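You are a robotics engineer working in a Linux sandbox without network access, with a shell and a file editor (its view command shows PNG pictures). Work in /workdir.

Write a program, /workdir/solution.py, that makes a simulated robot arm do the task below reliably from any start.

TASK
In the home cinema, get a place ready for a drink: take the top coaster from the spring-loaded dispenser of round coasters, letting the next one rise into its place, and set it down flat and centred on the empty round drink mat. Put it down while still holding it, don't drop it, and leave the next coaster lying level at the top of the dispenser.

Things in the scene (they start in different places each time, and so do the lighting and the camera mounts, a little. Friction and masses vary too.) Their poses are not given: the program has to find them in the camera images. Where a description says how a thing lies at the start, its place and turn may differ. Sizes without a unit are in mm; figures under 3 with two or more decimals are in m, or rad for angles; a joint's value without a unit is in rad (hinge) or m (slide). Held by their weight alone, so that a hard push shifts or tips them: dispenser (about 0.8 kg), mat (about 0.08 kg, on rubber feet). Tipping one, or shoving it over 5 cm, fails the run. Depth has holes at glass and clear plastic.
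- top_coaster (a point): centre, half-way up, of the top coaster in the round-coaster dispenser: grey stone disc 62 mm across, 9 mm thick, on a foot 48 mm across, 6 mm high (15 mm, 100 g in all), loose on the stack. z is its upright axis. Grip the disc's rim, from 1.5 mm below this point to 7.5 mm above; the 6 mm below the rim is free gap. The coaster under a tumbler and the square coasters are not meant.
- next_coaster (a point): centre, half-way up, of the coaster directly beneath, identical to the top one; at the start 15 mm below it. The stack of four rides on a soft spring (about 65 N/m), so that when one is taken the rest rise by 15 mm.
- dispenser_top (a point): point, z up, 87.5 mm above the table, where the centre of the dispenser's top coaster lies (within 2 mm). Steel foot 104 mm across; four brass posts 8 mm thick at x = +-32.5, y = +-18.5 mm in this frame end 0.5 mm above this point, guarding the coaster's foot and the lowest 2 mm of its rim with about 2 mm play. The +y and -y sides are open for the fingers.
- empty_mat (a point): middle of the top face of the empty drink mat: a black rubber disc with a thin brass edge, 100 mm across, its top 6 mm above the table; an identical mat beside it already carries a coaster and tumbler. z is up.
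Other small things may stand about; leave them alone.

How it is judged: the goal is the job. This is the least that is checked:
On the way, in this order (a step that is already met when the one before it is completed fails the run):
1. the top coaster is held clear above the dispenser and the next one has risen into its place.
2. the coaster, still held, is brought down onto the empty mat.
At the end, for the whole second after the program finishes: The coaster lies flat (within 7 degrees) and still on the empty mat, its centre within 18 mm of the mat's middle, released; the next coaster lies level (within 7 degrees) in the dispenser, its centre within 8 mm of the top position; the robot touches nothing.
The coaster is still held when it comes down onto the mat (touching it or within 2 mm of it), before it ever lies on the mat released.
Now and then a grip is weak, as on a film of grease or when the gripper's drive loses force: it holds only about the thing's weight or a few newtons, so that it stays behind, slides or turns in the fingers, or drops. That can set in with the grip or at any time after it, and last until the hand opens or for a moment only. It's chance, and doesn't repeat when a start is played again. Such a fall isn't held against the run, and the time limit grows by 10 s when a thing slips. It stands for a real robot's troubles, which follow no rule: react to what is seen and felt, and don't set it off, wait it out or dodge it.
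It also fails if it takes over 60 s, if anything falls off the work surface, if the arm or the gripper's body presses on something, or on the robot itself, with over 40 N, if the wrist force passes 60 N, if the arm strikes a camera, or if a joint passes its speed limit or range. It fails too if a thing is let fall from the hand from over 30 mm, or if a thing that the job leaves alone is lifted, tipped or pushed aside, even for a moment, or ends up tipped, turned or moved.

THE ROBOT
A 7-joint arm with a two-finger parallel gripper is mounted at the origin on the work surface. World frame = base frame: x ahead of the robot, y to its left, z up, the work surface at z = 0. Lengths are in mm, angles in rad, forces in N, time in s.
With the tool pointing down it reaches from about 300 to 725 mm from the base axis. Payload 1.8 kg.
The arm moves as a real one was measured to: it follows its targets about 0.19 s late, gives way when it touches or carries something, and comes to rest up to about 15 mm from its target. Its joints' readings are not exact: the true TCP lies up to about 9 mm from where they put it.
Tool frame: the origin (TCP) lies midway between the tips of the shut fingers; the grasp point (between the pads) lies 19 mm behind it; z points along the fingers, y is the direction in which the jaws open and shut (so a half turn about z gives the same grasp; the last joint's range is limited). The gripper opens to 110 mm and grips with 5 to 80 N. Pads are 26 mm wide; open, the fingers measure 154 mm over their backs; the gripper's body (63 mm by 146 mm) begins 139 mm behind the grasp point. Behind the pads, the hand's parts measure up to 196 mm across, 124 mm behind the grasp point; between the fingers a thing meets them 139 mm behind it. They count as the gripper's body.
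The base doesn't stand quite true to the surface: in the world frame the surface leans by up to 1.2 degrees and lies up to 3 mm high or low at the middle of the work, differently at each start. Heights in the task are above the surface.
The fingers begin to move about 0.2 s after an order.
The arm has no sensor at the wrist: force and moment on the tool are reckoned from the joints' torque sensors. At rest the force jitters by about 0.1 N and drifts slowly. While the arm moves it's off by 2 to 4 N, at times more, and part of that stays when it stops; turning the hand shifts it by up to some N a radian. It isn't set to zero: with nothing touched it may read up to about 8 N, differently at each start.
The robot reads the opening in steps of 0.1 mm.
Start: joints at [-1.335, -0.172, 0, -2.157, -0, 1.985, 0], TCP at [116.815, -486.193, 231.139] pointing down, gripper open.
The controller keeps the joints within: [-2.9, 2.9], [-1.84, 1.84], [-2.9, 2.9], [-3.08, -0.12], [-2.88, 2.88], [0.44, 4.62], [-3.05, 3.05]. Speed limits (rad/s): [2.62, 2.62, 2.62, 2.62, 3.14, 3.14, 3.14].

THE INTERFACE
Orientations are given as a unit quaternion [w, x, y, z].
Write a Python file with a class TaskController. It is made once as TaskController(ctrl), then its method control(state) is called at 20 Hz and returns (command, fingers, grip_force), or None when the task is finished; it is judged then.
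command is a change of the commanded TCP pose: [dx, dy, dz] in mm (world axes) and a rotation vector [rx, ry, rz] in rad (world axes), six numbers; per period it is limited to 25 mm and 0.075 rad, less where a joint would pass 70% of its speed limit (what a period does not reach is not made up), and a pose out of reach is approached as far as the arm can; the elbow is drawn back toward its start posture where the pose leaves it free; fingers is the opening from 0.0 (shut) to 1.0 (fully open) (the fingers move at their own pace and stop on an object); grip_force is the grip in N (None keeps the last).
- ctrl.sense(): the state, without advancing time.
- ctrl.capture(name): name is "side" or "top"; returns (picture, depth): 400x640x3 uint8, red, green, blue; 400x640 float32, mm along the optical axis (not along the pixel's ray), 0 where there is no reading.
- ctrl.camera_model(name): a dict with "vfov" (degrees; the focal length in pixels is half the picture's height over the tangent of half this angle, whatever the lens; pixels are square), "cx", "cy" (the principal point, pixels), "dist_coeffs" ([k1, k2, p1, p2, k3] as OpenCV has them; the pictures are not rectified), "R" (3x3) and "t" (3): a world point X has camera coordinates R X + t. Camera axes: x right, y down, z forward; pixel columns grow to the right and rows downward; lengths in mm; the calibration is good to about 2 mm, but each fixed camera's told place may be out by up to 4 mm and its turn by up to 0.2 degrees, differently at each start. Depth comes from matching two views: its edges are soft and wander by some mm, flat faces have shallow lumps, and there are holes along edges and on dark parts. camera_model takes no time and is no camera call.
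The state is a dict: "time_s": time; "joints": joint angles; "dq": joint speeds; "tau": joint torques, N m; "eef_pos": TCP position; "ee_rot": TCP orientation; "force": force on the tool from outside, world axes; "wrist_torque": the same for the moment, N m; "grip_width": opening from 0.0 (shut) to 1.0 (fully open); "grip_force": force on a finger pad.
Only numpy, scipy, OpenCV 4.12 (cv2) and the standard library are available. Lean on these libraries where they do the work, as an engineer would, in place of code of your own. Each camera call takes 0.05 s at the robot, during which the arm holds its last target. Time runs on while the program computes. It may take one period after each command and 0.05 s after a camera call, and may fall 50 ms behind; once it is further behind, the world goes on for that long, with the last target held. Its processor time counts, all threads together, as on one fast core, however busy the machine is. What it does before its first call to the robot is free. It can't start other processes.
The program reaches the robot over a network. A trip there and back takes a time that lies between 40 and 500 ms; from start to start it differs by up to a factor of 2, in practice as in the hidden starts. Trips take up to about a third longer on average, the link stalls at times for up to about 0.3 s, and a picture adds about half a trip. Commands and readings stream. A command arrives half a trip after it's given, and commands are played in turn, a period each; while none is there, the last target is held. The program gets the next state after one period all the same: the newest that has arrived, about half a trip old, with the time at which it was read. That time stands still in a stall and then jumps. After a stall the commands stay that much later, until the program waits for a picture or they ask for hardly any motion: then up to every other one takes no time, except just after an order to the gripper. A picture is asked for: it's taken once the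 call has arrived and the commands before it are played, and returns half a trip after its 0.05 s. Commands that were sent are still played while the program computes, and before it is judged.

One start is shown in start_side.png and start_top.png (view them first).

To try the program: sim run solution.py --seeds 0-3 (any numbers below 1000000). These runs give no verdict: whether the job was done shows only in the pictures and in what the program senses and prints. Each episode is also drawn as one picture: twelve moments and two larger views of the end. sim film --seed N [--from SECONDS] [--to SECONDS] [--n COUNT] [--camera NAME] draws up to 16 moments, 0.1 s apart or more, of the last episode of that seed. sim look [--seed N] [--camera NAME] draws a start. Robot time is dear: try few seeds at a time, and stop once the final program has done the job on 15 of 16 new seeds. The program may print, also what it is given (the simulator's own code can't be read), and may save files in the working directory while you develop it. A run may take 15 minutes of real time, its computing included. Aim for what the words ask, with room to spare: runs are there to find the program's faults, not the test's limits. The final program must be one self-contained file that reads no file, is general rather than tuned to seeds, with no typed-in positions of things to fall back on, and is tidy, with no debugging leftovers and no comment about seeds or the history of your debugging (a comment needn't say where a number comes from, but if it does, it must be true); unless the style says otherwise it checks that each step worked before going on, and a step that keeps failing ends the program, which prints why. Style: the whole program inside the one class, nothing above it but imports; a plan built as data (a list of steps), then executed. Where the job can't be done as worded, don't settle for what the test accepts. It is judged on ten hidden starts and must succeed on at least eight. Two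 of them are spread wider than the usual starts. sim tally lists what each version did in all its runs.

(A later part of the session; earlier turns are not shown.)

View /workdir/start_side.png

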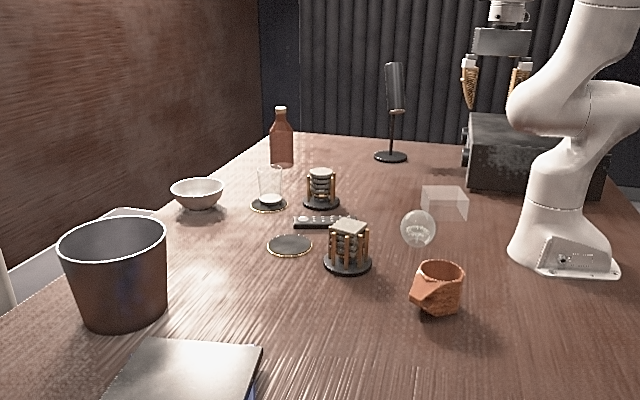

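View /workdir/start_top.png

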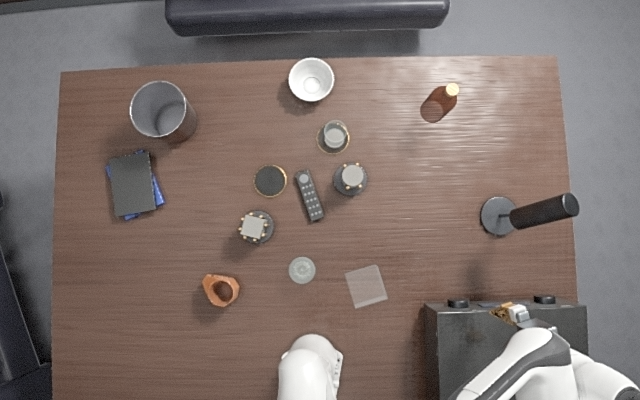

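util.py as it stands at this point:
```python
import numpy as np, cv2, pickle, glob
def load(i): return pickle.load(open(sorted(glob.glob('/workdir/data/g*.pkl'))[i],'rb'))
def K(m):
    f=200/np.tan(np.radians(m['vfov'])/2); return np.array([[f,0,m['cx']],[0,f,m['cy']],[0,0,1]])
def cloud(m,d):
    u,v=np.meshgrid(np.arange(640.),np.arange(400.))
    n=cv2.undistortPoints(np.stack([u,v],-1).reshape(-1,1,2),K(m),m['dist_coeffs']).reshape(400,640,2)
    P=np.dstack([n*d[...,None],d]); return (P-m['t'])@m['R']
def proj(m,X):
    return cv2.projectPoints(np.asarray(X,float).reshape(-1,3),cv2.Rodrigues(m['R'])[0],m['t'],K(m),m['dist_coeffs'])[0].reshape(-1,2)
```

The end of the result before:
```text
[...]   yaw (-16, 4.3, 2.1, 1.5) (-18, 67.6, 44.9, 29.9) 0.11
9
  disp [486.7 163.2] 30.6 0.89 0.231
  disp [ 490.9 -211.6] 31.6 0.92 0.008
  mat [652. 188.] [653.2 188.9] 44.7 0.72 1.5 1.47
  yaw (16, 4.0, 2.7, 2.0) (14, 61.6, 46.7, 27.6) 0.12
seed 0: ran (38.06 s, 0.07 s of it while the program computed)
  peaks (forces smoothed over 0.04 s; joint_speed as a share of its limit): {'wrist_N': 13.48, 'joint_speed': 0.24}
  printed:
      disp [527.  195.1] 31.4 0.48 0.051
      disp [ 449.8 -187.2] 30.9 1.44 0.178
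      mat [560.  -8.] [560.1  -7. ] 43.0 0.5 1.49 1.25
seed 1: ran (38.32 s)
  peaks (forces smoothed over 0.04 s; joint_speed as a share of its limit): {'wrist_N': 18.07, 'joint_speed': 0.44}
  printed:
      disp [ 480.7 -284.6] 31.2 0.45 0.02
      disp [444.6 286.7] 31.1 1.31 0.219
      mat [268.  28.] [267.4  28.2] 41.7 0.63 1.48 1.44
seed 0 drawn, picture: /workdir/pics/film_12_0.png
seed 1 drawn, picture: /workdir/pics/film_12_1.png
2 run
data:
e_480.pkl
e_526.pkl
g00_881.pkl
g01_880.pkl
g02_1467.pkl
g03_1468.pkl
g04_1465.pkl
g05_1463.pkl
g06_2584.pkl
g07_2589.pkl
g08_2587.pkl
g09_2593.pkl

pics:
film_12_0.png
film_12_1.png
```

View /workdir/pics/film_12_0.png

```bash
cd /workdir; cat > a3.py <<'E'
from util import *
from scipy.spatial.transform import Rotation as R
np.set_printoptions(precision=1,suppress=True,linewidth=200)
rows=[]
for f in ('526','480'):
    d=pickle.load(open('data/e_%s.pkl'%f,'rb')); print(d['info'])
    L=d['log']
    for k,l in enumerate(L):
        if (f=='526' and k%3==0) or k%10==0:
            r=R.from_quat(l['ee_rot'],scalar_first=True).as_matrix()
            print('%5.2f %6s'%(l['time_s'],l['tag']),l['cmd'],l['eef_pos']-l['cmd'],l['force'],np.degrees(r[:2,2]),round(l['grip_width']*110,1))
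    row=[]
    for n in ('open','shut'):
        m=d['models']['side']; im,z=d['pics'][n]['side'][0]; u,v=proj(m,[*d['info']['c'],200])[0].astype(int)
        P=cloud(m,z); h=cv2.applyColorMap(np.clip((P[...,1]-d['info']['c'][1]+100)*1.25,0,255).astype('u1'),cv2.COLORMAP_TURBO); h[z==0]=0
        v=max(v,90)
        row+=[cv2.resize(a[v-90:v+90,u-50:u+50],None,fx=4,fy=4,interpolation=0) for a in (im[...,::-1],h)]
    rows.append(np.hstack(row))
cv2.imwrite('z.png',np.vstack(rows))
E
python3 a3.py
```

View /workdir/z.png

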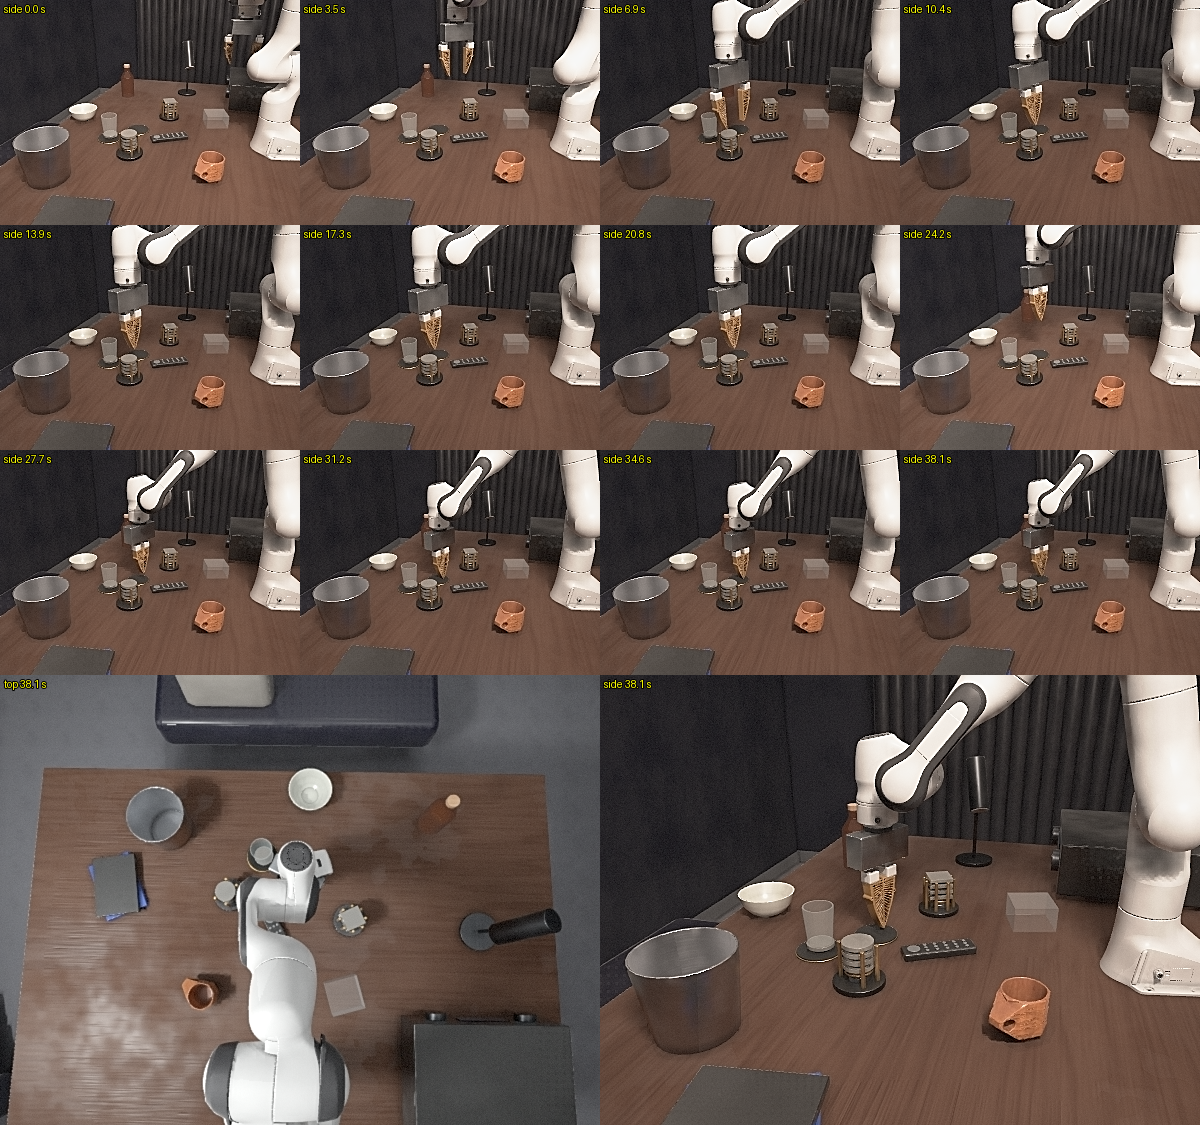

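```text
{'c': array([527. , 195.1]), 'yaw': np.float64(-0.4537856055185257), 'm': array([560.1,  -7. ]), 'plane': array([-0. ,  0. ,  3.4])}
 0.00     go [ 118.  -486.5  232. ] [-1.  -0.2 -0. ] [ 2.1  2.4 -4. ] [ 0.  -0.1] 109.9
 1.82     go [ 132.2 -484.   232.2] [-15.2  -2.8  -0.1] [ 2.2  2.2 -3.9] [ 0.  -0.1] 109.9
 1.97     go [ 161.4 -477.3  232.4] [-44.3  -9.4  -0.4] [ 2.2  2.3 -4.1] [ 0.  -0.1] 109.9
 2.13     go [ 202.9 -464.6  232.8] [-83.3 -21.5  -0.8] [ 0.3  2.7 -5.8] [-0.  -0.1] 92.6
 2.17     go [ 218.9 -458.6  233. ] [-97.1 -26.9  -1. ] [-0.1  2.9 -5.6] [-0.  -0.1] 89.9
 2.28     go [ 253.5 -443.5  233.4] [-120.4  -39.    -1.4] [-1.6  3.7 -4.5] [-0.2 -0.2] 88.2
 2.41     go [ 309.6 -412.1  233.9] [-152.8  -63.6   -1.8] [-1.5  2.1 -5.3] [-0.4 -0.3] 88.0
 2.58     go [ 366.9 -369.1  234.6] [-159.8  -90.2   -1.6] [ 0.5  2.7 -4.7] [-0.6 -0.5] 88.0
 2.69     go [ 403.7 -334.   235.1] [-158.5 -110.    -1.7] [-1.7  1.  -4.9] [-0.5 -0.7] 88.0
 2.74     go [ 421.3 -314.6  235.3] [-157.5 -120.6   -1.8] [-1.3  2.  -4.6] [-0.5 -0.7] 88.0
 2.88     go [ 468.7 -250.1  236. ] [-150.2 -153.9   -2.4] [ 0.2  1.8 -4.6] [-0.4 -0.9] 88.0
 3.02     go [ 506.2 -178.4  236.7] [-132.7 -184.    -2.9] [ 0.1  0.9 -5.4] [-0.2 -1. ] 88.0
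 3.18     go [ 532.1 -103.4  237.4] [-102.3 -201.8   -3.3] [-1.   0.8 -4.5] [ 0.1 -1.1] 88.0
 3.34     go [546.3 -29.4 238.1] [ -70.3 -210.5   -3.5] [-1.7  1.3 -4.8] [ 0.4 -1.2] 88.0
 3.49     go [550.2  39.3 238.7] [ -40.9 -211.8   -3.7] [-2.9  2.1 -4.9] [ 0.6 -1.1] 88.0
 3.63     go [546.7  98.8 239.2] [ -15.5 -203.8   -3.7] [-1.1  0.8 -5. ] [ 0.9 -1. ] 88.0
 3.68     go [544.4 116.1 239.3] [  -7.8 -196.6   -3.7] [-1.6  2.1 -4.9] [ 1. -1.] 88.0
 3.77     go [539.2 146.  239.6] [   3.7 -185.9   -3.6] [-1.9  0.3 -4.1] [ 1.1 -0.9] 88.0
 3.94     go [531.6 178.4 239.9] [  13.8 -138.1   -3.1] [-3.1  1.9 -5.2] [ 1.2 -0.7] 88.0
 4.09     go [527.3 194.  240. ] [ 12.5 -96.3  -2.5] [-3.1  2.9 -5. ] [ 1.3 -0.5] 88.0
 4.17     go [527.  195.1 239.2] [  8.2 -71.5  -1.4] [-3.4  2.3 -5.1] [ 1.3 -0.3] 88.0
 4.21     go [527.  195.1 237.1] [  6.2 -62.4   1. ] [-2.5  2.5 -5.3] [ 1.3 -0.3] 88.0
 4.39     go [527.  195.1 223.6] [ -3.2 -25.6  14.9] [-4.5  1.8 -5.3] [ 1.2 -0.1] 88.0
 4.53     go [527.  195.1 203. ] [ -6.7 -14.   35.4] [-3.9  1.1 -3.1] [1.2 0. ] 88.0
 4.68     go [527.  195.1 179.7] [ -7.3 -13.9  56.2] [-4.5  1.2 -3.2] [0.9 0.2] 88.0
 4.84     go [527.  195.1 157.7] [ -9.1 -16.   67. ] [-3.8  1.3 -2.5] [-0.2  0.5] 88.0
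 4.98     go [527.  195.1 141.4] [ -8.7 -15.6  63.9] [-4.   0.3 -3.3] [-0.5  0.7] 88.0
 5.14     go [527.  195.1 135. ] [ -9.1 -14.7  43.5] [-3.8  0.5 -4.7] [-0.7  0.8] 88.0
 5.18  hover [527.  195.1 135. ] [ -9.4 -14.5  36.7] [-5.4  0.4 -3. ] [-0.8  0.8] 88.0
 5.28  hover [527.  195.1 135. ] [-10.  -14.3  22.9] [-4.   1.3 -4.3] [-0.9  0.8] 88.0
 5.43  hover [527.  195.1 135. ] [-11.1 -14.3   5.8] [-3.7  0.  -4.4] [-1.2  0.8] 88.0
 5.59  hover [527.  195.1 135. ] [-11.5 -14.3  -0.1] [-3.9  1.1 -4.4] [-1.3  0.8] 88.0
 5.68  hover [527.  195.1 135. ] [-11.2 -14.3  -0.3] [-3.8  0.8 -4.1] [-1.3  0.7] 88.0
 5.74  hover [527.  195.1 135. ] [-11.1 -14.3  -0.4] [-3.4  1.  -3.9] [-1.3  0.7] 88.0
 5.89  hover [527.  195.1 135. ] [-10.9 -14.5  -0.6] [-3.6  1.2 -4.1] [-1.2  0.6] 88.0
 6.03  hover [527.  195.1 135. ] [-10.8 -14.7  -0.9] [-3.5  1.5 -4.1] [-1.2  0.5] 88.0
 6.19  hover [527.  195.1 135. ] [-10.7 -15.   -1.1] [-3.4  1.6 -4.5] [-1.2  0.5] 88.0
 6.33  hover [527.  195.1 135. ] [-10.6 -15.3  -1.3] [-3.2  1.9 -4.7] [-1.2  0.4] 88.0
 6.49  hover [527.  195.1 135. ] [-10.4 -15.6  -1.5] [-3.3  1.9 -4.2] [-1.2  0.3] 88.0
 6.60  hover [527.  195.1 135. ] [-10.4 -15.7  -1.6] [-3.4  1.8 -4. ] [-1.1  0.3] 88.0
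 6.65   shut [527.  195.1 135. ] [-10.3 -15.8  -1.7] [-3.6  2.  -4.2] [-1.1  0.3] 88.0
 7.92   shut [527.  195.1 135. ] [-10.1 -16.3  -2. ] [-3.8  2.7 -4.4] [-1.1  0.1] 88.0
 8.06   shut [527.  195.1 135. ] [-10.1 -16.3  -2. ] [-3.7  2.7 -4.5] [-1.1  0.1] 88.0
 8.23   shut [527.  195.1 135. ] [-10.1 -16.5  -2.1] [-3.9  2.5 -4.1] [-1.1  0.1] 81.2
 8.31   shut [527.  195.1 135. ] [-10.  -16.6  -2.1] [-4.3  2.5 -3.8] [-1.1  0.1] 55.8
 8.38   shut [527.  195.1 135. ] [-10.  -16.7  -2.2] [-4.3  2.4 -3.9] [-1.1  0. ] 25.7
 8.53   shut [527.  195.1 135. ] [ -9.9 -16.9  -2.3] [-4.   2.5 -3.8] [-1.1 -0. ] 1.1
 8.68   shut [527.  195.1 135. ] [ -9.8 -17.   -2.3] [-4.2  2.3 -3.9] [-1.  -0.1] 0.4
 8.82   shut [527.  195.1 135. ] [ -9.8 -17.2  -2.4] [-4.2  2.4 -4. ] [-1.  -0.1] 0.4
 8.97   shut [527.  195.1 135. ] [ -9.7 -17.3  -2.5] [-4.1  2.  -3.8] [-1.  -0.1] 0.4
 9.12   shut [527.  195.1 135. ] [ -9.6 -17.5  -2.5] [-4.6  1.9 -4. ] [-1.  -0.2] 0.4
 9.24   shut [527.  195.1 135. ] [ -9.6 -17.6  -2.6] [-4.6  2.  -3.6] [-1.  -0.2] 0.4
 9.29  ramp0 [527.2 195.1 135. ] [ -9.8 -17.6  -2.6] [-4.3  1.9 -3.6] [-1.  -0.2] 0.4
10.57  ramp0 [528.7 195.1 135. ] [-11.2 -17.9  -2.7] [-4.5  1.4 -3.7] [-1.  -0.3] 0.4
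10.71  ramp0 [532.1 195.1 135. ] [-14.7 -17.9  -2.7] [-4.4  1.5 -3.7] [-1.  -0.3] 0.4
10.87  ramp0 [534.7 195.1 135. ] [-17.  -18.2  -2.7] [-4.6  1.8 -3.2] [-1.  -0.3] 0.4
10.95  ramp0 [535.  195.1 135. ] [-16.9 -18.5  -2.7] [-4.5  2.  -4.2] [-0.9 -0.3] 0.4
10.99  ramp0 [535.  195.1 135. ] [-16.7 -18.7  -2.5] [-4.3  2.1 -4.6] [-0.9 -0.3] 0.4
11.17  ramp0 [535.  195.1 135. ] [-14.8 -19.3  -1.3] [-5.3  1.3 -5.6] [-0.7 -0.3] 0.4
11.30  ramp0 [535.  195.1 135. ] [-13.4 -19.5  -0.2] [-5.9  1.2 -5.6] [-0.6 -0.3] 0.4
11.46  ramp0 [535.  195.1 135. ] [-12.9 -19.6   0.2] [-5.7  1.3 -5.9] [-0.5 -0.3] 0.4
11.62  ramp0 [535.  195.1 135. ] [-13.  -19.6   0.2] [-5.9  1.6 -6. ] [-0.5 -0.3] 0.4
11.77  ramp0 [535.  195.1 135. ] [-13.  -19.6   0.1] [-5.7  1.4 -5.9] [-0.5 -0.3] 0.4
11.90  ramp0 [535.  195.1 135. ] [-12.9 -19.7   0.1] [-5.2  1.5 -6.1] [-0.5 -0.3] 0.4
11.97  ramp0 [534.6 195.1 135. ] [-12.6 -19.7   0.1] [-5.2  1.7 -6.1] [-0.5 -0.4] 0.4
12.03  ramp0 [533.3 195.1 135. ] [-11.2 -19.8   0.1] [-5.1  1.4 -6.1] [-0.5 -0.4] 0.4
12.22  ramp0 [533.  195.1 135. ] [-10.9 -19.9   0.1] [-5.3  1.7 -6.1] [-0.5 -0.4] 0.4
12.35  ramp0 [533.  195.1 135. ] [-10.9 -19.9   0.1] [-5.3  1.7 -5.9] [-0.5 -0.4] 0.4
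12.47  ramp0 [533.  195.1 135. ] [-11.  -19.7   0.1] [-5.1  1.7 -6. ] [-0.5 -0.4] 0.4
12.51  ramp0 [533.  195.1 135. ] [-11.  -19.6   0.1] [-4.6  1.7 -5.8] [-0.5 -0.4] 0.4
12.66  ramp0 [533.  195.1 135. ] [-11.  -19.5   0. ] [-4.4  1.8 -5.5] [-0.5 -0.4] 0.4
12.80  ramp0 [533.  195.1 135. ] [-11.  -19.5   0. ] [-4.3  2.1 -5.7] [-0.5 -0.5] 0.4
12.96  ramp0 [532.5 195.1 135. ] [-10.5 -19.6   0. ] [-4.2  1.6 -5.5] [-0.5 -0.5] 0.4
13.12  ramp0 [528.5 195.1 135. ] [ -6.5 -19.7   0. ] [-4.1  1.7 -5.5] [-0.5 -0.5] 0.4
13.27  ramp0 [527.  195.1 135. ] [ -4.9 -19.8   0. ] [-4.2  1.6 -5.5] [-0.5 -0.5] 0.4
13.39  ramp0 [527.  195.1 135. ] [ -5.  -19.6   0. ] [-4.4  1.5 -5.3] [-0.5 -0.5] 0.4
13.44  ramp0 [527.  195.1 135. ] [ -5.1 -19.3   0. ] [-5.1  2.  -5.4] [-0.5 -0.5] 0.4
13.57  ramp0 [527.  195.1 135. ] [ -5.4 -18.5   0. ] [-5.   1.7 -5.1] [-0.5 -0.5] 0.4
13.70  ramp0 [527.  195.1 135. ] [ -5.5 -18.   -0. ] [-4.4  0.9 -5.2] [-0.5 -0.5] 0.4
13.87  ramp0 [527.  195.1 135. ] [ -5.5 -18.1   0. ] [-4.4  1.2 -4.9] [-0.5 -0.5] 0.4
13.96  ramp0 [527.  195.1 135. ] [ -5.5 -18.2  -0. ] [-4.9  1.3 -4.7] [-0.5 -0.5] 0.4
14.01  ramp0 [527.  195.1 135. ] [ -5.5 -18.3  -0. ] [-4.7  1.5 -4.9] [-0.5 -0.5] 0.4
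14.17  ramp0 [527.  195.1 135. ] [ -5.4 -18.4  -0. ] [-4.7  1.6 -4.8] [-0.5 -0.6] 0.4
14.30  ramp1 [527.  195.9 135. ] [ -5.4 -19.2  -0. ] [-4.7  1.6 -4.8] [-0.5 -0.6] 0.4
14.47  ramp1 [527.  199.1 135. ] [ -5.4 -22.4  -0. ] [-4.7  1.4 -4.8] [-0.5 -0.6] 0.4
14.60  ramp1 [527.  202.2 135. ] [ -5.4 -25.5  -0. ] [-4.7  1.4 -4.8] [-0.5 -0.6] 0.4
14.76  ramp1 [527.  203.1 135. ] [ -5.7 -25.5  -0. ] [-4.3  1.  -5.5] [-0.4 -0.6] 0.4
14.91  ramp1 [527.  203.1 135. ] [ -6.6 -22.9  -0. ] [-3.5  0.2 -4.9] [-0.4 -0.6] 0.4
14.95  ramp1 [527.  203.1 135. ] [ -6.9 -22.1  -0. ] [-3.6  0.8 -5. ] [-0.4 -0.6] 0.4
15.07  ramp1 [527.  203.1 135. ] [ -7.6 -20.2  -0. ] [-4.1  0.5 -4.4] [-0.4 -0.6] 0.4
15.19  ramp1 [527.  203.1 135. ] [ -7.9 -19.2  -0. ] [-4.5  0.4 -3.9] [-0.4 -0.6] 0.4
15.37  ramp1 [527.  203.1 135. ] [ -7.8 -19.6  -0. ] [-4.6  0.2 -4.4] [-0.4 -0.6] 0.4
15.46  ramp1 [527.  203.1 135. ] [ -7.7 -19.8  -0. ] [-4.7  0.2 -4.3] [-0.4 -0.6] 0.4
15.49  ramp1 [527.  203.1 135. ] [ -7.7 -19.9  -0. ] [-4.9  0.1 -4.4] [-0.4 -0.6] 0.4
15.64  ramp1 [527.  203.1 135. ] [ -7.6 -20.   -0. ] [-4.6  0.  -4.6] [-0.4 -0.6] 0.4
15.82  ramp1 [527.  202.1 135. ] [ -7.7 -18.9  -0.1] [-4.6  0.2 -4.4] [-0.4 -0.6] 0.4
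15.95  ramp1 [527.  201.1 135. ] [ -7.7 -17.9  -0. ] [-4.6  0.4 -4.5] [-0.4 -0.6] 0.4
16.12  ramp1 [527.  201.1 135. ] [ -7.6 -18.   -0. ] [-4.8  0.6 -4.5] [-0.4 -0.6] 0.4
16.26  ramp1 [527.  201.1 135. ] [ -7.3 -18.8  -0.1] [-4.8  0.9 -3.9] [-0.4 -0.6] 0.4
16.40  ramp1 [527.  201.1 135. ] [ -7.  -19.7  -0.1] [-5.5  0.9 -4.2] [-0.4 -0.6] 0.4
16.40  ramp1 [527.  201.1 135. ] [ -7.  -19.7  -0.1] [-5.5  0.9 -4.2] [-0.4 -0.6] 0.4
16.57  ramp1 [527.  201.1 135. ] [ -7.  -19.8  -0.1] [-4.7  1.5 -4.3] [-0.4 -0.6] 0.4
16.72  ramp1 [527.  201.1 135. ] [ -7.1 -19.7  -0.1] [-5.1  1.7 -4.4] [-0.4 -0.7] 0.4
16.87  ramp1 [527.  198.1 135. ] [ -7.1 -16.6  -0.1] [-5.   1.5 -4.6] [-0.4 -0.7] 0.4
16.93  ramp1 [527.  195.5 135. ] [ -7.1 -14.1  -0. ] [-4.8  1.4 -4.6] [-0.4 -0.7] 0.4
17.02  ramp1 [527.  195.1 135. ] [ -7.1 -13.7  -0. ] [-4.9  1.4 -4.6] [-0.4 -0.7] 0.4
17.17  ramp1 [527.  195.1 135. ] [ -6.8 -14.5  -0.1] [-5.   1.7 -4.6] [-0.4 -0.7] 0.4
17.32  ramp1 [527.  195.1 135. ] [ -5.9 -17.   -0.1] [-4.6  1.4 -4.9] [-0.4 -0.7] 0.4
17.44  ramp1 [527.  195.1 135. ] [ -5.4 -18.5  -0. ] [-4.4  0.3 -5. ] [-0.4 -0.7] 0.4
17.62  ramp1 [527.  195.1 135. ] [ -5.4 -18.7  -0.1] [-4.8 -0.1 -5.6] [-0.4 -0.7] 0.4
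17.77  ramp1 [527.  195.1 135. ] [ -5.4 -18.7  -0.1] [-5.   0.  -5.7] [-0.4 -0.7] 0.4
17.89  ramp1 [527.  195.1 135. ] [ -5.4 -18.7  -0.1] [-4.8  0.3 -5.6] [-0.4 -0.7] 0.4
17.94  ramp1 [527.  195.1 135. ] [ -5.3 -18.7  -0.1] [-4.8  0.1 -5.7] [-0.4 -0.7] 0.4
18.07  ramp2 [527.  195.1 135.2] [ -5.4 -18.7  -0.3] [-4.7  0.4 -5.5] [-0.4 -0.7] 0.4
18.21  ramp2 [527.  195.1 137.8] [ -5.3 -18.7  -2.9] [-4.9  0.2 -5.7] [-0.4 -0.7] 0.4
18.34  ramp2 [527.  195.1 141.3] [ -5.4 -18.7  -6.3] [-4.7 -0.  -5.7] [-0.4 -0.7] 0.4
18.38  ramp2 [527.  195.1 142.8] [ -5.3 -18.7  -7.8] [-4.8  0.1 -5.6] [-0.4 -0.7] 0.4
18.52  ramp2 [527.  195.1 143. ] [ -5.3 -18.7  -8.1] [-4.6  0.  -5.5] [-0.4 -0.7] 0.4
18.65  ramp2 [527.  195.1 143. ] [ -5.3 -18.7  -8. ] [-4.6  0.1 -5.7] [-0.4 -0.7] 0.4
18.77  ramp2 [527.  195.1 143. ] [ -5.2 -18.6  -7.5] [-4.7  0.4 -6.2] [-0.4 -0.7] 0.4
18.97  ramp2 [527.  195.1 143. ] [ -4.4 -18.4  -5.3] [-3.3 -0.3 -5.6] [-0.1 -0.6] 0.4
19.09  ramp2 [527.  195.1 143. ] [ -4.1 -18.2  -4.4] [-3.  -0.5 -5.7] [-0.1 -0.6] 0.4
19.27  ramp2 [527.  195.1 143. ] [ -4.1 -18.2  -4.3] [-3.1  0.1 -5.8] [-0.  -0.6] 0.4
19.41  ramp2 [527.  195.1 143. ] [ -4.1 -18.2  -4.3] [-3.3  0.  -5.8] [-0.  -0.6] 0.4
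19.47  ramp2 [527.  195.1 143. ] [ -4.1 -18.3  -4.3] [-3.3 -0.  -5.9] [-0.  -0.6] 0.4
19.57  ramp2 [527.  195.1 142.7] [ -4.1 -18.3  -4. ] [-3.  -0.  -5.7] [-0.  -0.6] 0.4
19.71  ramp2 [527.  195.1 141. ] [ -4.1 -18.3  -2.3] [-3.1  0.2 -5.5] [-0.  -0.6] 0.4
19.85  ramp2 [527.  195.1 141. ] [ -4.1 -18.3  -2.3] [-3.1  0.2 -5.7] [-0.  -0.6] 0.4
19.97  ramp2 [527.  195.1 141. ] [ -4.1 -18.3  -2.3] [-3.   0.1 -5.5] [-0.  -0.6] 0.4
20.02  ramp2 [527.  195.1 141. ] [ -4.1 -18.3  -2.3] [-3.1  0.3 -5.6] [-0.  -0.6] 0.4
20.17  ramp2 [527.  195.1 141. ] [ -4.1 -18.3  -2.3] [-3.1  0.3 -5.5] [-0.  -0.6] 0.4
20.32  ramp2 [527.  195.1 141. ] [ -4.1 -18.3  -2.3] [-3.   0.2 -5.4] [-0.  -0.6] 0.4
20.47  ramp2 [527.  195.1 141. ] [ -4.1 -18.3  -2.3] [-3.   0.1 -5.6] [-0.  -0.6] 0.4
20.61  ramp2 [527.  195.1 139.4] [ -4.1 -18.3  -0.7] [-2.9  0.3 -5.5] [-0.  -0.6] 0.4
20.75  ramp2 [527.  195.1 135.4] [ -4.1 -18.3   3.3] [-2.8  0.2 -5.5] [-0.  -0.6] 0.4
20.92  ramp2 [527.  195.1 135. ] [ -4.1 -18.3   3.7] [-3.1  0.4 -5.6] [-0.  -0.6] 0.4
20.96  ramp2 [527.  195.1 135. ] [ -4.1 -18.3   3.7] [-2.8  0.3 -5.5] [-0.  -0.6] 0.4
21.07  ramp2 [527.  195.1 135. ] [ -4.3 -18.4   3.5] [-2.9  0.2 -5.1] [-0.1 -0.6] 0.4
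21.21  ramp2 [527.  195.1 135. ] [ -5.5 -18.8   2.3] [-3.3  1.1 -4. ] [-0.2 -0.6] 0.4
21.37  ramp2 [527.  195.1 135. ] [ -6.1 -19.    1.8] [-3.4  1.7 -3.5] [-0.3 -0.7] 0.4
21.46  ramp2 [527.  195.1 135. ] [ -6.1 -19.    1.7] [-3.3  1.9 -3.7] [-0.3 -0.7] 0.4
21.50  ramp2 [527.  195.1 135. ] [ -6.2 -19.    1.7] [-3.3  1.7 -3.7] [-0.3 -0.7] 0.4
21.66  ramp2 [527.  195.1 135. ] [ -6.1 -19.    1.8] [-3.3  1.8 -3.8] [-0.3 -0.7] 0.4
21.80  ramp2 [527.  195.1 135. ] [ -6.1 -19.    1.7] [-3.1  1.8 -3.7] [-0.3 -0.7] 0.4
21.96  tomat [527.  195.1 142.8] [ -6.1 -19.   -6.1] [-3.1  1.9 -3.7] [-0.3 -0.7] 0.4
22.12  tomat [527.  195.1 160. ] [ -6.2 -19.  -23.3] [-3.2  1.8 -3.7] [-0.3 -0.7] 0.4
22.15  tomat [527.  195.1 177.2] [ -6.1 -19.  -40.4] [-3.4  1.9 -3.7] [-0.3 -0.7] 0.4
22.41  tomat [527.  195.1 185. ] [ -4.4 -18.4 -45.4] [-3.   2.  -5.1] [ 0.  -0.6] 0.4
22.46  tomat [527.1 194.4 185. ] [ -3.1 -17.3 -43. ] [-3.4  1.9 -4.5] [ 0.3 -0.5] 0.4
22.56  tomat [527.9 189.4 185. ] [ -2.1 -11.6 -38.3] [-3.2  0.6 -6.4] [ 0.7 -0.4] 0.4
22.72  tomat [530.4 174.1 185. ] [ -4.9   3.5 -26.2] [-2.8  1.  -7.5] [ 0.6 -0.4] 0.4
22.85  tomat [534.1 151.4 185. ] [ -8.   26.2 -12.3] [-4.2  2.1 -4.3] [ 0.7 -0.4] 0.4
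22.96  tomat [537.1 133.5 185. ] [-10.2  44.   -4.6] [-3.6  1.2 -4.4] [ 1.  -0.3] 0.4
22.99  tomat [538.6 123.9 185. ] [-11.6  53.2  -3.5] [-3.6  0.6 -3.6] [ 1.  -0.3] 0.4
23.17  tomat [543.5  94.  185. ] [-14.8  75.4  -2.5] [-4.1  3.5 -5.7] [ 1.  -0.3] 0.4
23.31  tomat [548.4  64.1 185. ] [-15.5  89.9  -2.6] [-3.5  3.8 -4.7] [ 0.9 -0.4] 0.4
23.46  tomat [552.9  36.6 185. ] [-13.7  91.9  -2.9] [-3.7  3.7 -3.4] [ 0.8 -0.5] 0.4
23.58  tomat [556.6  14.  185. ] [-12.5  89.   -3.3] [-3.1  0.9 -4.8] [ 0.8 -0.6] 0.4
23.77  tomat [559.2  -1.4 185. ] [-9.2 65.3 -3.4] [-3.9  2.2 -5.2] [ 0.7 -0.6] 0.4
23.90  tomat [560.1  -7.  185. ] [-7.6 43.9 -3.4] [-3.8  2.8 -5.5] [ 0.7 -0.7] 0.4
23.95  tomat [560.1  -7.  184.5] [-7.1 34.4 -2.9] [-4.2  2.7 -5.5] [ 0.7 -0.7] 0.4
24.06  tomat [560.1  -7.  180.9] [-6.5 15.6  0.7] [-3.5  1.2 -6.2] [ 0.7 -0.7] 0.4
24.06  tomat [560.1  -7.  169.9] [-6.5 15.6 11.7] [-3.5  1.2 -6.2] [ 0.7 -0.7] 0.4
24.33  tomat [560.1  -7.  153.7] [ -6.5 -15.4  28.3] [-3.3  0.3 -4. ] [ 0.7 -0.8] 0.4
24.47  tomat [560.1  -7.  140.8] [ -6.3 -19.6  41.6] [-4.4  1.  -3.8] [ 0.7 -0.8] 0.4
24.50  tomat [560.1  -7.  134. ] [ -6.3 -19.7  48.4] [-4.6  1.4 -4.1] [ 0.7 -0.8] 0.4
24.62  tomat [560.1  -7.  112.5] [ -6.4 -19.2  69.2] [-4.   1.9 -3.3] [ 0.6 -0.8] 0.4
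24.81  tomat [560.1  -7.   91. ] [ -8.7 -18.3  83.1] [-4.2  2.3 -2.8] [-0.1 -0.9] 0.4
24.94  tomat [560.1  -7.   71.3] [ -8.9 -18.6  89.9] [-3.5  1.8 -3.2] [-0.4 -1. ] 0.4
25.07  tomat [560.1  -7.   55.1] [ -8.6 -18.9  88.1] [-4.2  2.4 -4.3] [-0.4 -1. ] 0.4
25.25  tomat [560.1  -7.   44.1] [ -8.9 -19.   72.7] [-3.6  0.4 -3.3] [-0.5 -1. ] 0.4
25.41  tomat [560.1  -7.   40. ] [ -9.3 -18.9  53.6] [-2.3  1.7 -3.5] [-0.6 -1. ] 0.4
25.47  tomat [560.1  -7.   40. ] [ -9.4 -18.9  45.6] [-4.   1.3 -3.6] [-0.6 -1. ] 0.4
25.57  tomat [560.1  -7.   40. ] [ -9.7 -18.9  32.7] [-3.6  0.7 -4.4] [-0.7 -1. ] 0.4
25.72  tomat [560.1  -7.   40. ] [-10.  -18.9  16.5] [-4.6  1.9 -2.1] [-0.7 -1. ] 0.4
25.78  tomat [560.1  -7.   40. ] [-10.1 -18.9  10.9] [-4.   1.7 -2.5] [-0.8 -1. ] 0.4
25.78  tomat [560.1  -7.   40. ] [-10.1 -18.9  10.9] [-4.   1.7 -2.5] [-0.8 -1. ] 0.4
26.02  tomat [560.1  -7.   40. ] [-10.2 -19.    0.8] [-3.4  1.6 -2.3] [-0.9 -1. ] 0.4
26.14  tomat [560.1  -7.   40. ] [-10.1 -18.8   0.6] [-3.3  1.2 -2.4] [-0.9 -1. ] 0.4
26.31  tomat [560.1  -7.   40. ] [-10.  -18.6   0.6] [-3.6  0.9 -2.7] [-0.9 -0.9] 0.4
26.45  touch [560.1  -7.   39.4] [-10.  -18.4   1.2] [-3.9  0.7 -2.7] [-0.9 -0.8] 0.4
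28.05  touch [560.1  -7.   37.6] [ -9.9 -17.8   2.9] [-4.1  0.2 -3.3] [-0.9 -0.7] 0.4
28.18  touch [560.1  -7.   35.8] [ -9.9 -17.7   4.6] [-4.1  0.2 -3.5] [-0.9 -0.7] 0.4
28.35  touch [560.1  -7.   34. ] [ -9.6 -17.6   6.5] [-3.9  0.1 -3.4] [-0.8 -0.6] 0.4
28.40  touch [560.1  -7.   33.4] [ -9.5 -17.5   7.1] [-3.8  0.4 -3.2] [-0.8 -0.6] 0.4
28.42  touch [560.1  -7.   32.2] [ -9.5 -17.5   8.3] [-4.   0.5 -3.2] [-0.8 -0.6] 0.4
28.42  touch [560.1  -7.   30.4] [ -9.5 -17.5  10.1] [-4.   0.5 -3.2] [-0.8 -0.6] 0.4
28.79  touch [560.1  -7.   28.6] [ -9.3 -17.4   8.7] [-3.   2.2 -3.5] [-0.8 -0.6] 0.4
28.87  touch [560.1  -7.   27.4] [ -9.3 -17.4   9.5] [-3.5  2.5 -3.5] [-0.8 -0.6] 0.4
28.95  touch [560.1  -7.   26.8] [ -9.2 -17.3   9.7] [-3.4  1.9 -3.4] [-0.8 -0.6] 0.4
29.08  touch [560.1  -7.   25. ] [ -9.1 -17.2  10.6] [-3.6  1.6 -3.4] [-0.8 -0.6] 0.4
29.23  touch [560.1  -7.   23.2] [ -9.1 -17.1  10.8] [-4.   1.2 -3.8] [-0.8 -0.5] 0.4
29.40  touch [560.1  -7.   21.4] [ -9.2 -17.1  10.3] [-3.6  1.3 -4.2] [-0.8 -0.5] 0.4
29.54  touch [560.1  -7.   19.6] [ -9.2 -17.   10.3] [-4.2  1.8 -4.1] [-0.8 -0.5] 0.4
29.67  touch [560.1  -7.   17.8] [ -9.2 -16.9  10.6] [-3.5  1.4 -4.8] [-0.8 -0.5] 0.4
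29.84  touch [560.1  -7.   16. ] [ -9.1 -16.9  10.3] [-3.5  2.  -3.9] [-0.8 -0.5] 0.4
29.88  touch [560.1  -7.   15.4] [ -9.1 -16.9  10.5] [-4.   2.8 -3.9] [-0.8 -0.5] 0.4
29.97  touch [560.1  -7.   14.2] [ -9.1 -16.8  10.6] [-4.1  2.5 -3.4] [-0.8 -0.4] 0.4
30.14  touch [560.1  -7.   12.4] [ -9.1 -16.7  10.3] [-3.1  2.1 -2.9] [-0.8 -0.4] 0.4
30.15  touch [560.1  -7.   10.6] [ -9.1 -16.7  12. ] [-3.4  2.  -3.1] [-0.8 -0.4] 0.4
30.38  touch [560.1  -7.    9.4] [ -9.1 -16.6  10.5] [-2.6  2.1 -3.9] [-0.8 -0.4] 0.4
30.42  touch [560.1  -7.    8.8] [ -9.1 -16.6  10.6] [-2.6  1.7 -3.6] [-0.8 -0.4] 0.4
30.60  touch [560.1  -7.    7. ] [ -9.  -16.6  10.2] [-2.4  1.6 -3. ] [-0.8 -0.4] 0.4
30.74  touch [560.1  -7.    5.2] [ -9.  -16.5  10.3] [-3.6  2.2 -2.7] [-0.8 -0.4] 0.4
30.88  touch [560.1  -7.    3.4] [ -9.  -16.5  10.5] [-3.3  1.3 -2. ] [-0.8 -0.4] 0.4
31.03  touch [560.1  -7.    1.6] [ -9.  -16.5  11. ] [-4.6  1.   0.5] [-0.8 -0.4] 0.4
31.16  touch [560.1  -7.   -0.2] [ -9.  -16.5  12.7] [-4.4  1.3  0.6] [-0.8 -0.3] 0.4
31.33  touch [560.1  -7.   -2. ] [ -9.  -16.4  14.5] [-4.3  1.2  1.1] [-0.8 -0.3] 0.4
31.40  touch [560.1  -7.   -2.6] [ -8.9 -16.4  15. ] [-4.4  1.2  1.6] [-0.7 -0.3] 0.4
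31.48  touch [560.1  -7.   -3.8] [ -8.9 -16.4  16.2] [-4.6  1.2  2.3] [-0.7 -0.3] 0.4
31.64  touch [560.1  -7.   -5.6] [ -8.9 -16.4  17.8] [-5.3  1.1  3.6] [-0.7 -0.3] 0.4
31.78  touch [560.1  -7.   -7.4] [ -8.9 -16.4  19.6] [-5.5  1.2  4.7] [-0.7 -0.3] 0.4
31.82  touch [560.1  -7.   -8.6] [ -8.9 -16.4  20.7] [-5.5  1.1  5.2] [-0.7 -0.3] 0.4
31.82  touch [560.1  -7.   -9.2] [ -8.9 -16.4  21.3] [-5.5  1.1  5.2] [-0.7 -0.3] 0.4
32.10   held [560.1  -7.   -9.2] [ -8.9 -16.4  21.2] [-5.9  1.2  7.2] [-0.7 -0.3] 0.4
32.24   held [560.1  -7.   -9.2] [ -8.9 -16.4  21.1] [-6.4  1.2  8.4] [-0.6 -0.3] 0.4
32.36   held [560.1  -7.   -9.2] [ -8.9 -16.4  21. ] [-6.6  1.3  9.6] [-0.6 -0.2] 0.4
32.54   held [560.1  -7.   -9.2] [ -8.9 -16.4  21. ] [-7.   1.4 10.1] [-0.6 -0.2] 0.4
32.70   held [560.1  -7.   -9.2] [ -8.9 -16.4  20.9] [-6.9  1.1 10.2] [-0.6 -0.2] 0.4
32.84   held [560.1  -7.   -9.2] [ -8.9 -16.4  20.9] [-7.   1.2 10.2] [-0.6 -0.2] 0.4
32.89   held [560.1  -7.   -9.2] [ -8.9 -16.4  20.9] [-7.2  1.1 10.5] [-0.6 -0.2] 0.4
32.98     up [560.1  -7.   -9.1] [ -8.9 -16.4  20.9] [-7.2  1.2 10.4] [-0.6 -0.2] 0.4
34.20     up [560.1  -7.   -8.1] [ -8.9 -16.4  19.8] [-7.   1.2 10.4] [-0.6 -0.2] 0.4
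34.35     up [560.1  -7.   -6. ] [ -8.9 -16.4  17.7] [-6.9  1.1 10.5] [-0.6 -0.2] 0.4
34.39     up [560.1  -7.   -4. ] [ -8.9 -16.4  15.8] [-7.1  1.1 10.6] [-0.6 -0.2] 0.4
34.39     up [560.1  -7.   -3. ] [ -8.9 -16.4  14.7] [-7.1  1.1 10.6] [-0.6 -0.2] 0.4
34.67     up [560.1  -7.    0.7] [ -8.9 -16.4  11. ] [-7.1  1.1 10.7] [-0.6 -0.2] 0.4
34.79     up [560.1  -7.    4.9] [ -8.9 -16.4   6.9] [-7.1  1.2 10.6] [-0.6 -0.2] 0.4
34.97     up [560.1  -7.    9.3] [ -8.8 -16.4   2.5] [-6.9  1.1  9.1] [-0.6 -0.2] 0.4
35.12     up [560.1  -7.   13.8] [ -8.7 -16.4  -1.8] [-7.1  1.2  6.8] [-0.6 -0.2] 0.4
35.27     up [560.1  -7.   18.1] [ -8.6 -16.4  -5.9] [-7.6  1.   4.7] [-0.6 -0.2] 0.4
35.40     up [560.1  -7.   22.2] [ -8.5 -16.4  -9.7] [-6.   0.7  1.8] [-0.5 -0.2] 0.4
35.48     up [560.1  -7.   23.4] [ -8.4 -16.4 -10.9] [-5.5  0.7  0.4] [-0.5 -0.2] 0.4
35.56     up [560.1  -7.   25.6] [ -8.3 -16.4 -12.9] [-4.7  0.3 -1.3] [-0.5 -0.2] 0.4
35.73     up [560.1  -7.   28.4] [ -8.  -16.1 -15.1] [-3.7  0.8 -3.5] [-0.4 -0.1] 0.4
35.88     up [560.1  -7.   30.2] [ -6.9 -15.6 -15. ] [-5.3  0.3 -4.1] [-0.3 -0.1] 0.4
35.98     up [560.1  -7.   30.7] [ -5.6 -15.4 -13.4] [-4.2  0.9 -3.5] [-0.  -0.1] 0.4
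36.02     up [560.1  -7.   30.8] [ -5.  -15.4 -12.3] [-4.1  0.6 -2.4] [ 0.1 -0.1] 0.4
36.17     up [560.1  -7.   30.8] [ -3.2 -15.4  -9.2] [-2.8  1.6 -3.6] [ 0.4 -0.1] 0.4
36.29     up [560.1  -7.   30.8] [ -2.1 -15.5  -7.2] [-3.5  2.3 -5.5] [ 0.6 -0.1] 0.4
36.48     up [560.1  -7.   30.8] [ -1.3 -15.5  -5.8] [-4.1  2.1 -5.5] [ 0.8 -0.1] 0.4
{'c': array([ 480.7, -284.6]), 'yaw': np.float64(0.4188790204786391), 'm': array([267.4,  28.2]), 'plane': array([-0. ,  0. ,  4.9])}
 0.00     go [ 117.5 -486.7  232. ] [-0.5 -0.  -0. ] [-0.1 -3.5 -1.1] [ 0.  -0.1] 109.9
 2.31     go [ 167.  -479.5  233. ] [-46.6  -6.4  -1. ] [-1.4 -2.6 -1.3] [-0.  -0.1] 90.7
 2.81     go [ 269.2 -448.1  235.1] [-93.8 -25.3  -1.5] [ 0.5 -2.1 -0.7] [-0.3 -0.5] 88.0
 3.28     go [ 378.7 -384.7  237.4] [-103.2  -58.2   -2.5] [ 1.2 -0.4 -1. ] [-0.4 -1.1] 88.0
 3.79     go [ 456.  -314.   239.3] [-71.4 -67.7  -2.8] [ 1.1  1.6 -1.1] [ 0.3 -1.4] 88.0
 4.30     go [ 480.7 -284.6  239.2] [-18.3 -24.7  -1.1] [ 0.3  3.6 -0.7] [ 0.8 -1. ] 88.0
 4.81     go [ 480.7 -284.6  179.7] [ 3.7  2.2 57. ] [0.7 4.4 0.6] [ 0.8 -0.6] 88.0
 5.29  hover [ 480.7 -284.6  135. ] [ 2.6  3.5 44.7] [ 0.4  3.3 -0.1] [-0.   0.7] 88.0
 5.80  hover [ 480.7 -284.6  135. ] [ 1.2  5.5 -0. ] [0.  3.4 0.7] [-0.4  1.2] 88.0
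 6.31  hover [ 480.7 -284.6  135. ] [ 1.3  4.9 -0.2] [-1.   4.   0.1] [-0.4  1. ] 88.0
 6.81   shut [ 480.7 -284.6  135. ] [ 1.1  4.4 -0.3] [-0.2  4.6  0.1] [-0.5  0.9] 88.0
 8.62   shut [ 480.7 -284.6  135. ] [ 0.8  4.  -0.4] [-0.   4.2  0.3] [-0.5  0.8] 76.5
 9.18   shut [ 480.7 -284.6  135. ] [ 0.7  3.7 -0.5] [-0.   4.1  0.4] [-0.6  0.7] 0.4
 9.68  ramp0 [ 480.9 -284.6  135. ] [ 0.3  3.4 -0.6] [0.2 4.6 0.5] [-0.6  0.7] 0.4
11.54  ramp0 [ 488.7 -284.6  135. ] [-7.2  3.5 -0.6] [0.1 4.1 0.3] [-0.6  0.6] 0.4
12.03  ramp0 [ 488.7 -284.6  135. ] [-3.9  5.4  0.8] [ 0.3  2.3 -1.3] [-0.4  0.5] 0.4
12.55  ramp0 [ 488.4 -284.6  135. ] [-3.8  5.   0.8] [ 0.2  2.6 -0.8] [-0.5  0.4] 0.4
13.05  ramp0 [ 486.7 -284.6  135. ] [-2.4  4.6  0.8] [ 0.2  2.8 -0.3] [-0.5  0.4] 0.4
13.50  ramp0 [ 486.2 -284.6  135. ] [-2.3  3.9  0.8] [ 0.4  3.3 -0.1] [-0.5  0.4] 0.4
14.03  ramp0 [ 480.7 -284.6  135. ] [3.  3.5 0.8] [ 0.8  3.6 -0.6] [-0.5  0.3] 0.4
14.56  ramp0 [ 480.7 -284.6  135. ] [1.7 1.3 0.8] [ 0.6  4.6 -0.8] [-0.5  0.3] 0.4
15.05  ramp1 [ 480.7 -280.6  135. ] [ 1.7 -2.7  0.7] [ 0.4  4.8 -0.8] [-0.5  0.3] 0.4
15.53  ramp1 [ 480.7 -276.6  135. ] [ 2.9 -3.5  0.2] [ 0.7  3.2 -1.3] [-0.6  0.3] 0.4
16.00  ramp1 [ 480.7 -276.6  135. ] [ 3.3 -0.2 -0.9] [-0.8  3.1 -1.6] [-0.7  0.4] 0.4
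16.54  ramp1 [ 480.7 -278.6  135. ] [ 3.2  1.6 -0.9] [-0.9  3.1 -1.3] [-0.7  0.4] 0.4
17.06  ramp1 [ 480.7 -278.6  135. ] [ 2.4  0.1 -0.9] [-0.6  3.4 -0.9] [-0.8  0.4] 0.4
17.51  ramp1 [ 480.7 -284.1  135. ] [ 2.4  5.8 -0.9] [-0.5  3.7 -1.3] [-0.8  0.4] 0.4
18.06  ramp1 [ 480.7 -284.6  135. ] [ 0.2  2.5 -0.9] [ 0.2  4.5 -1.1] [-0.8  0.3] 0.4
18.55  ramp1 [ 480.7 -284.6  135. ] [-0.   2.1 -0.9] [ 0.3  4.2 -0.7] [-0.8  0.3] 0.4
19.04  ramp2 [ 480.7 -284.6  142.8] [-0.   2.1 -8.7] [ 0.4  3.7 -0.8] [-0.8  0.3] 0.4
19.50  ramp2 [ 480.7 -284.6  143. ] [ 1.3  1.3 -5.6] [ 0.6  2.9 -1.2] [-0.5  0.1] 0.4
20.05  ramp2 [ 480.7 -284.6  143. ] [ 1.8  1.  -4.2] [-0.1  2.9 -1.8] [-0.4  0.1] 0.4
20.54  ramp2 [ 480.7 -284.6  141. ] [ 1.8  1.  -2.2] [-0.   2.9 -1.9] [-0.4  0.1] 0.4
21.04  ramp2 [ 480.7 -284.6  141. ] [ 1.8  1.  -2.2] [-0.2  2.7 -1.7] [-0.4  0.1] 0.4
21.54  ramp2 [ 480.7 -284.6  135. ] [1.8 1.  3.8] [ 0.   2.6 -1.8] [-0.4  0.1] 0.4
22.06  ramp2 [ 480.7 -284.6  135. ] [1.2 1.4 3.2] [ 0.   2.9 -1.7] [-0.4  0.1] 0.4
22.56  tomat [ 480.7 -284.6  142.8] [ 1.2  1.4 -4.6] [ 0.3  2.6 -1.3] [-0.4  0.1] 0.4
23.00  tomat [ 480.  -283.5  185. ] [  3.4  -0.5 -44.6] [-1.7  4.  -1.9] [-0.2 -0. ] 0.4
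23.56  tomat [ 415.7 -189.2  185. ] [ 70.5 -94.2  -0.9] [ 1.7  3.3 -1.2] [ 0.7 -0.6] 0.4
24.02  tomat [313.4 -39.4 185. ] [ 116.1 -149.3   -3.3] [ 1.4  3.1 -1.5] [-1.1  0.2] 0.4
24.53  tomat [267.4  28.2 184.5] [ 53.5 -56.8   2.5] [ 0.9  4.3 -0.2] [-1.7 -0. ] 0.4
25.05  tomat [267.4  28.2 140.8] [ 6.1 -3.7 44.2] [ 1.4  3.7 -0.5] [-0.2 -0.9] 0.4
25.55  tomat [267.4  28.2  71.3] [ 1.  -5.3 68.5] [ 1.2  3.2 -1.4] [-0.3 -0.4] 0.4
26.05  tomat [267.4  28.2  40. ] [ 4.4  6.6 36.2] [1.2 3.  2.4] [0.4 0.6] 0.4
26.54  tomat [267.4  28.2  40. ] [-2.2  3.4  3.3] [ 0.8  4.1 -0.4] [-0.9  0.1] 0.4
27.06  touch [267.4  28.2  39.4] [-2.3  3.8  3.3] [0.7 3.9 0.1] [-1.   0.2] 0.4
28.84  touch [267.4  28.2  33.4] [-1.8  4.7  8.3] [ 0.5  3.8 -0.6] [-0.8  0.2] 0.4
29.30  touch [267.4  28.2  27.4] [-1.6  5.9  9.5] [0.2 5.8 0.3] [-0.8  0.3] 0.4
29.86  touch [267.4  28.2  21.4] [-1.2  6.1  8.8] [0.5 4.4 0.7] [-0.8  0.3] 0.4
30.32  touch [267.4  28.2  15.4] [-0.8  6.2  9.4] [-0.7  5.6  0.4] [-0.8  0.3] 0.4
30.86  touch [267.4  28.2   9.4] [-0.6  6.3  9. ] [1.5 5.8 0.9] [-0.7  0.3] 0.4
31.36  touch [267.4  28.2   3.4] [-0.2  6.3  8.9] [0.1 4.  0.4] [-0.7  0.3] 0.4
31.84  touch [267.4  28.2  -2.6] [0.1 6.2 9.1] [-1.1  4.8  1. ] [-0.7  0.3] 0.4
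32.36   held [267.4  28.2  -3.8] [0.5 6.2 8.5] [-6.2  6.1 16.8] [-0.6  0.3] 0.4
32.85   held [267.4  28.2  -3.8] [0.5 6.2 8.5] [-6.3  6.1 16.9] [-0.6  0.3] 0.4
34.66     up [267.4  28.2   0.4] [0.5 6.2 4.3] [-6.2  6.  17.1] [-0.6  0.3] 0.4
35.15     up [267.4  28.2  13.2] [ 0.6  6.1 -8.4] [-6.8  6.4 14.9] [-0.6  0.3] 0.4
35.62     up [267.4  28.2  27.6] [  2.4   4.9 -19.7] [-0.5  4.5 -1.6] [-0.3  0.3] 0.4
36.14     up [267.4  28.2  35.9] [  4.    2.1 -13.8] [ 0.1  3.7 -1.7] [0.1 0.5] 0.4
36.60     up [267.4  28.2  36.2] [ 4.8  1.1 -5.8] [ 1.1  3.2 -2.5] [0.4 0.4] 0.4
```

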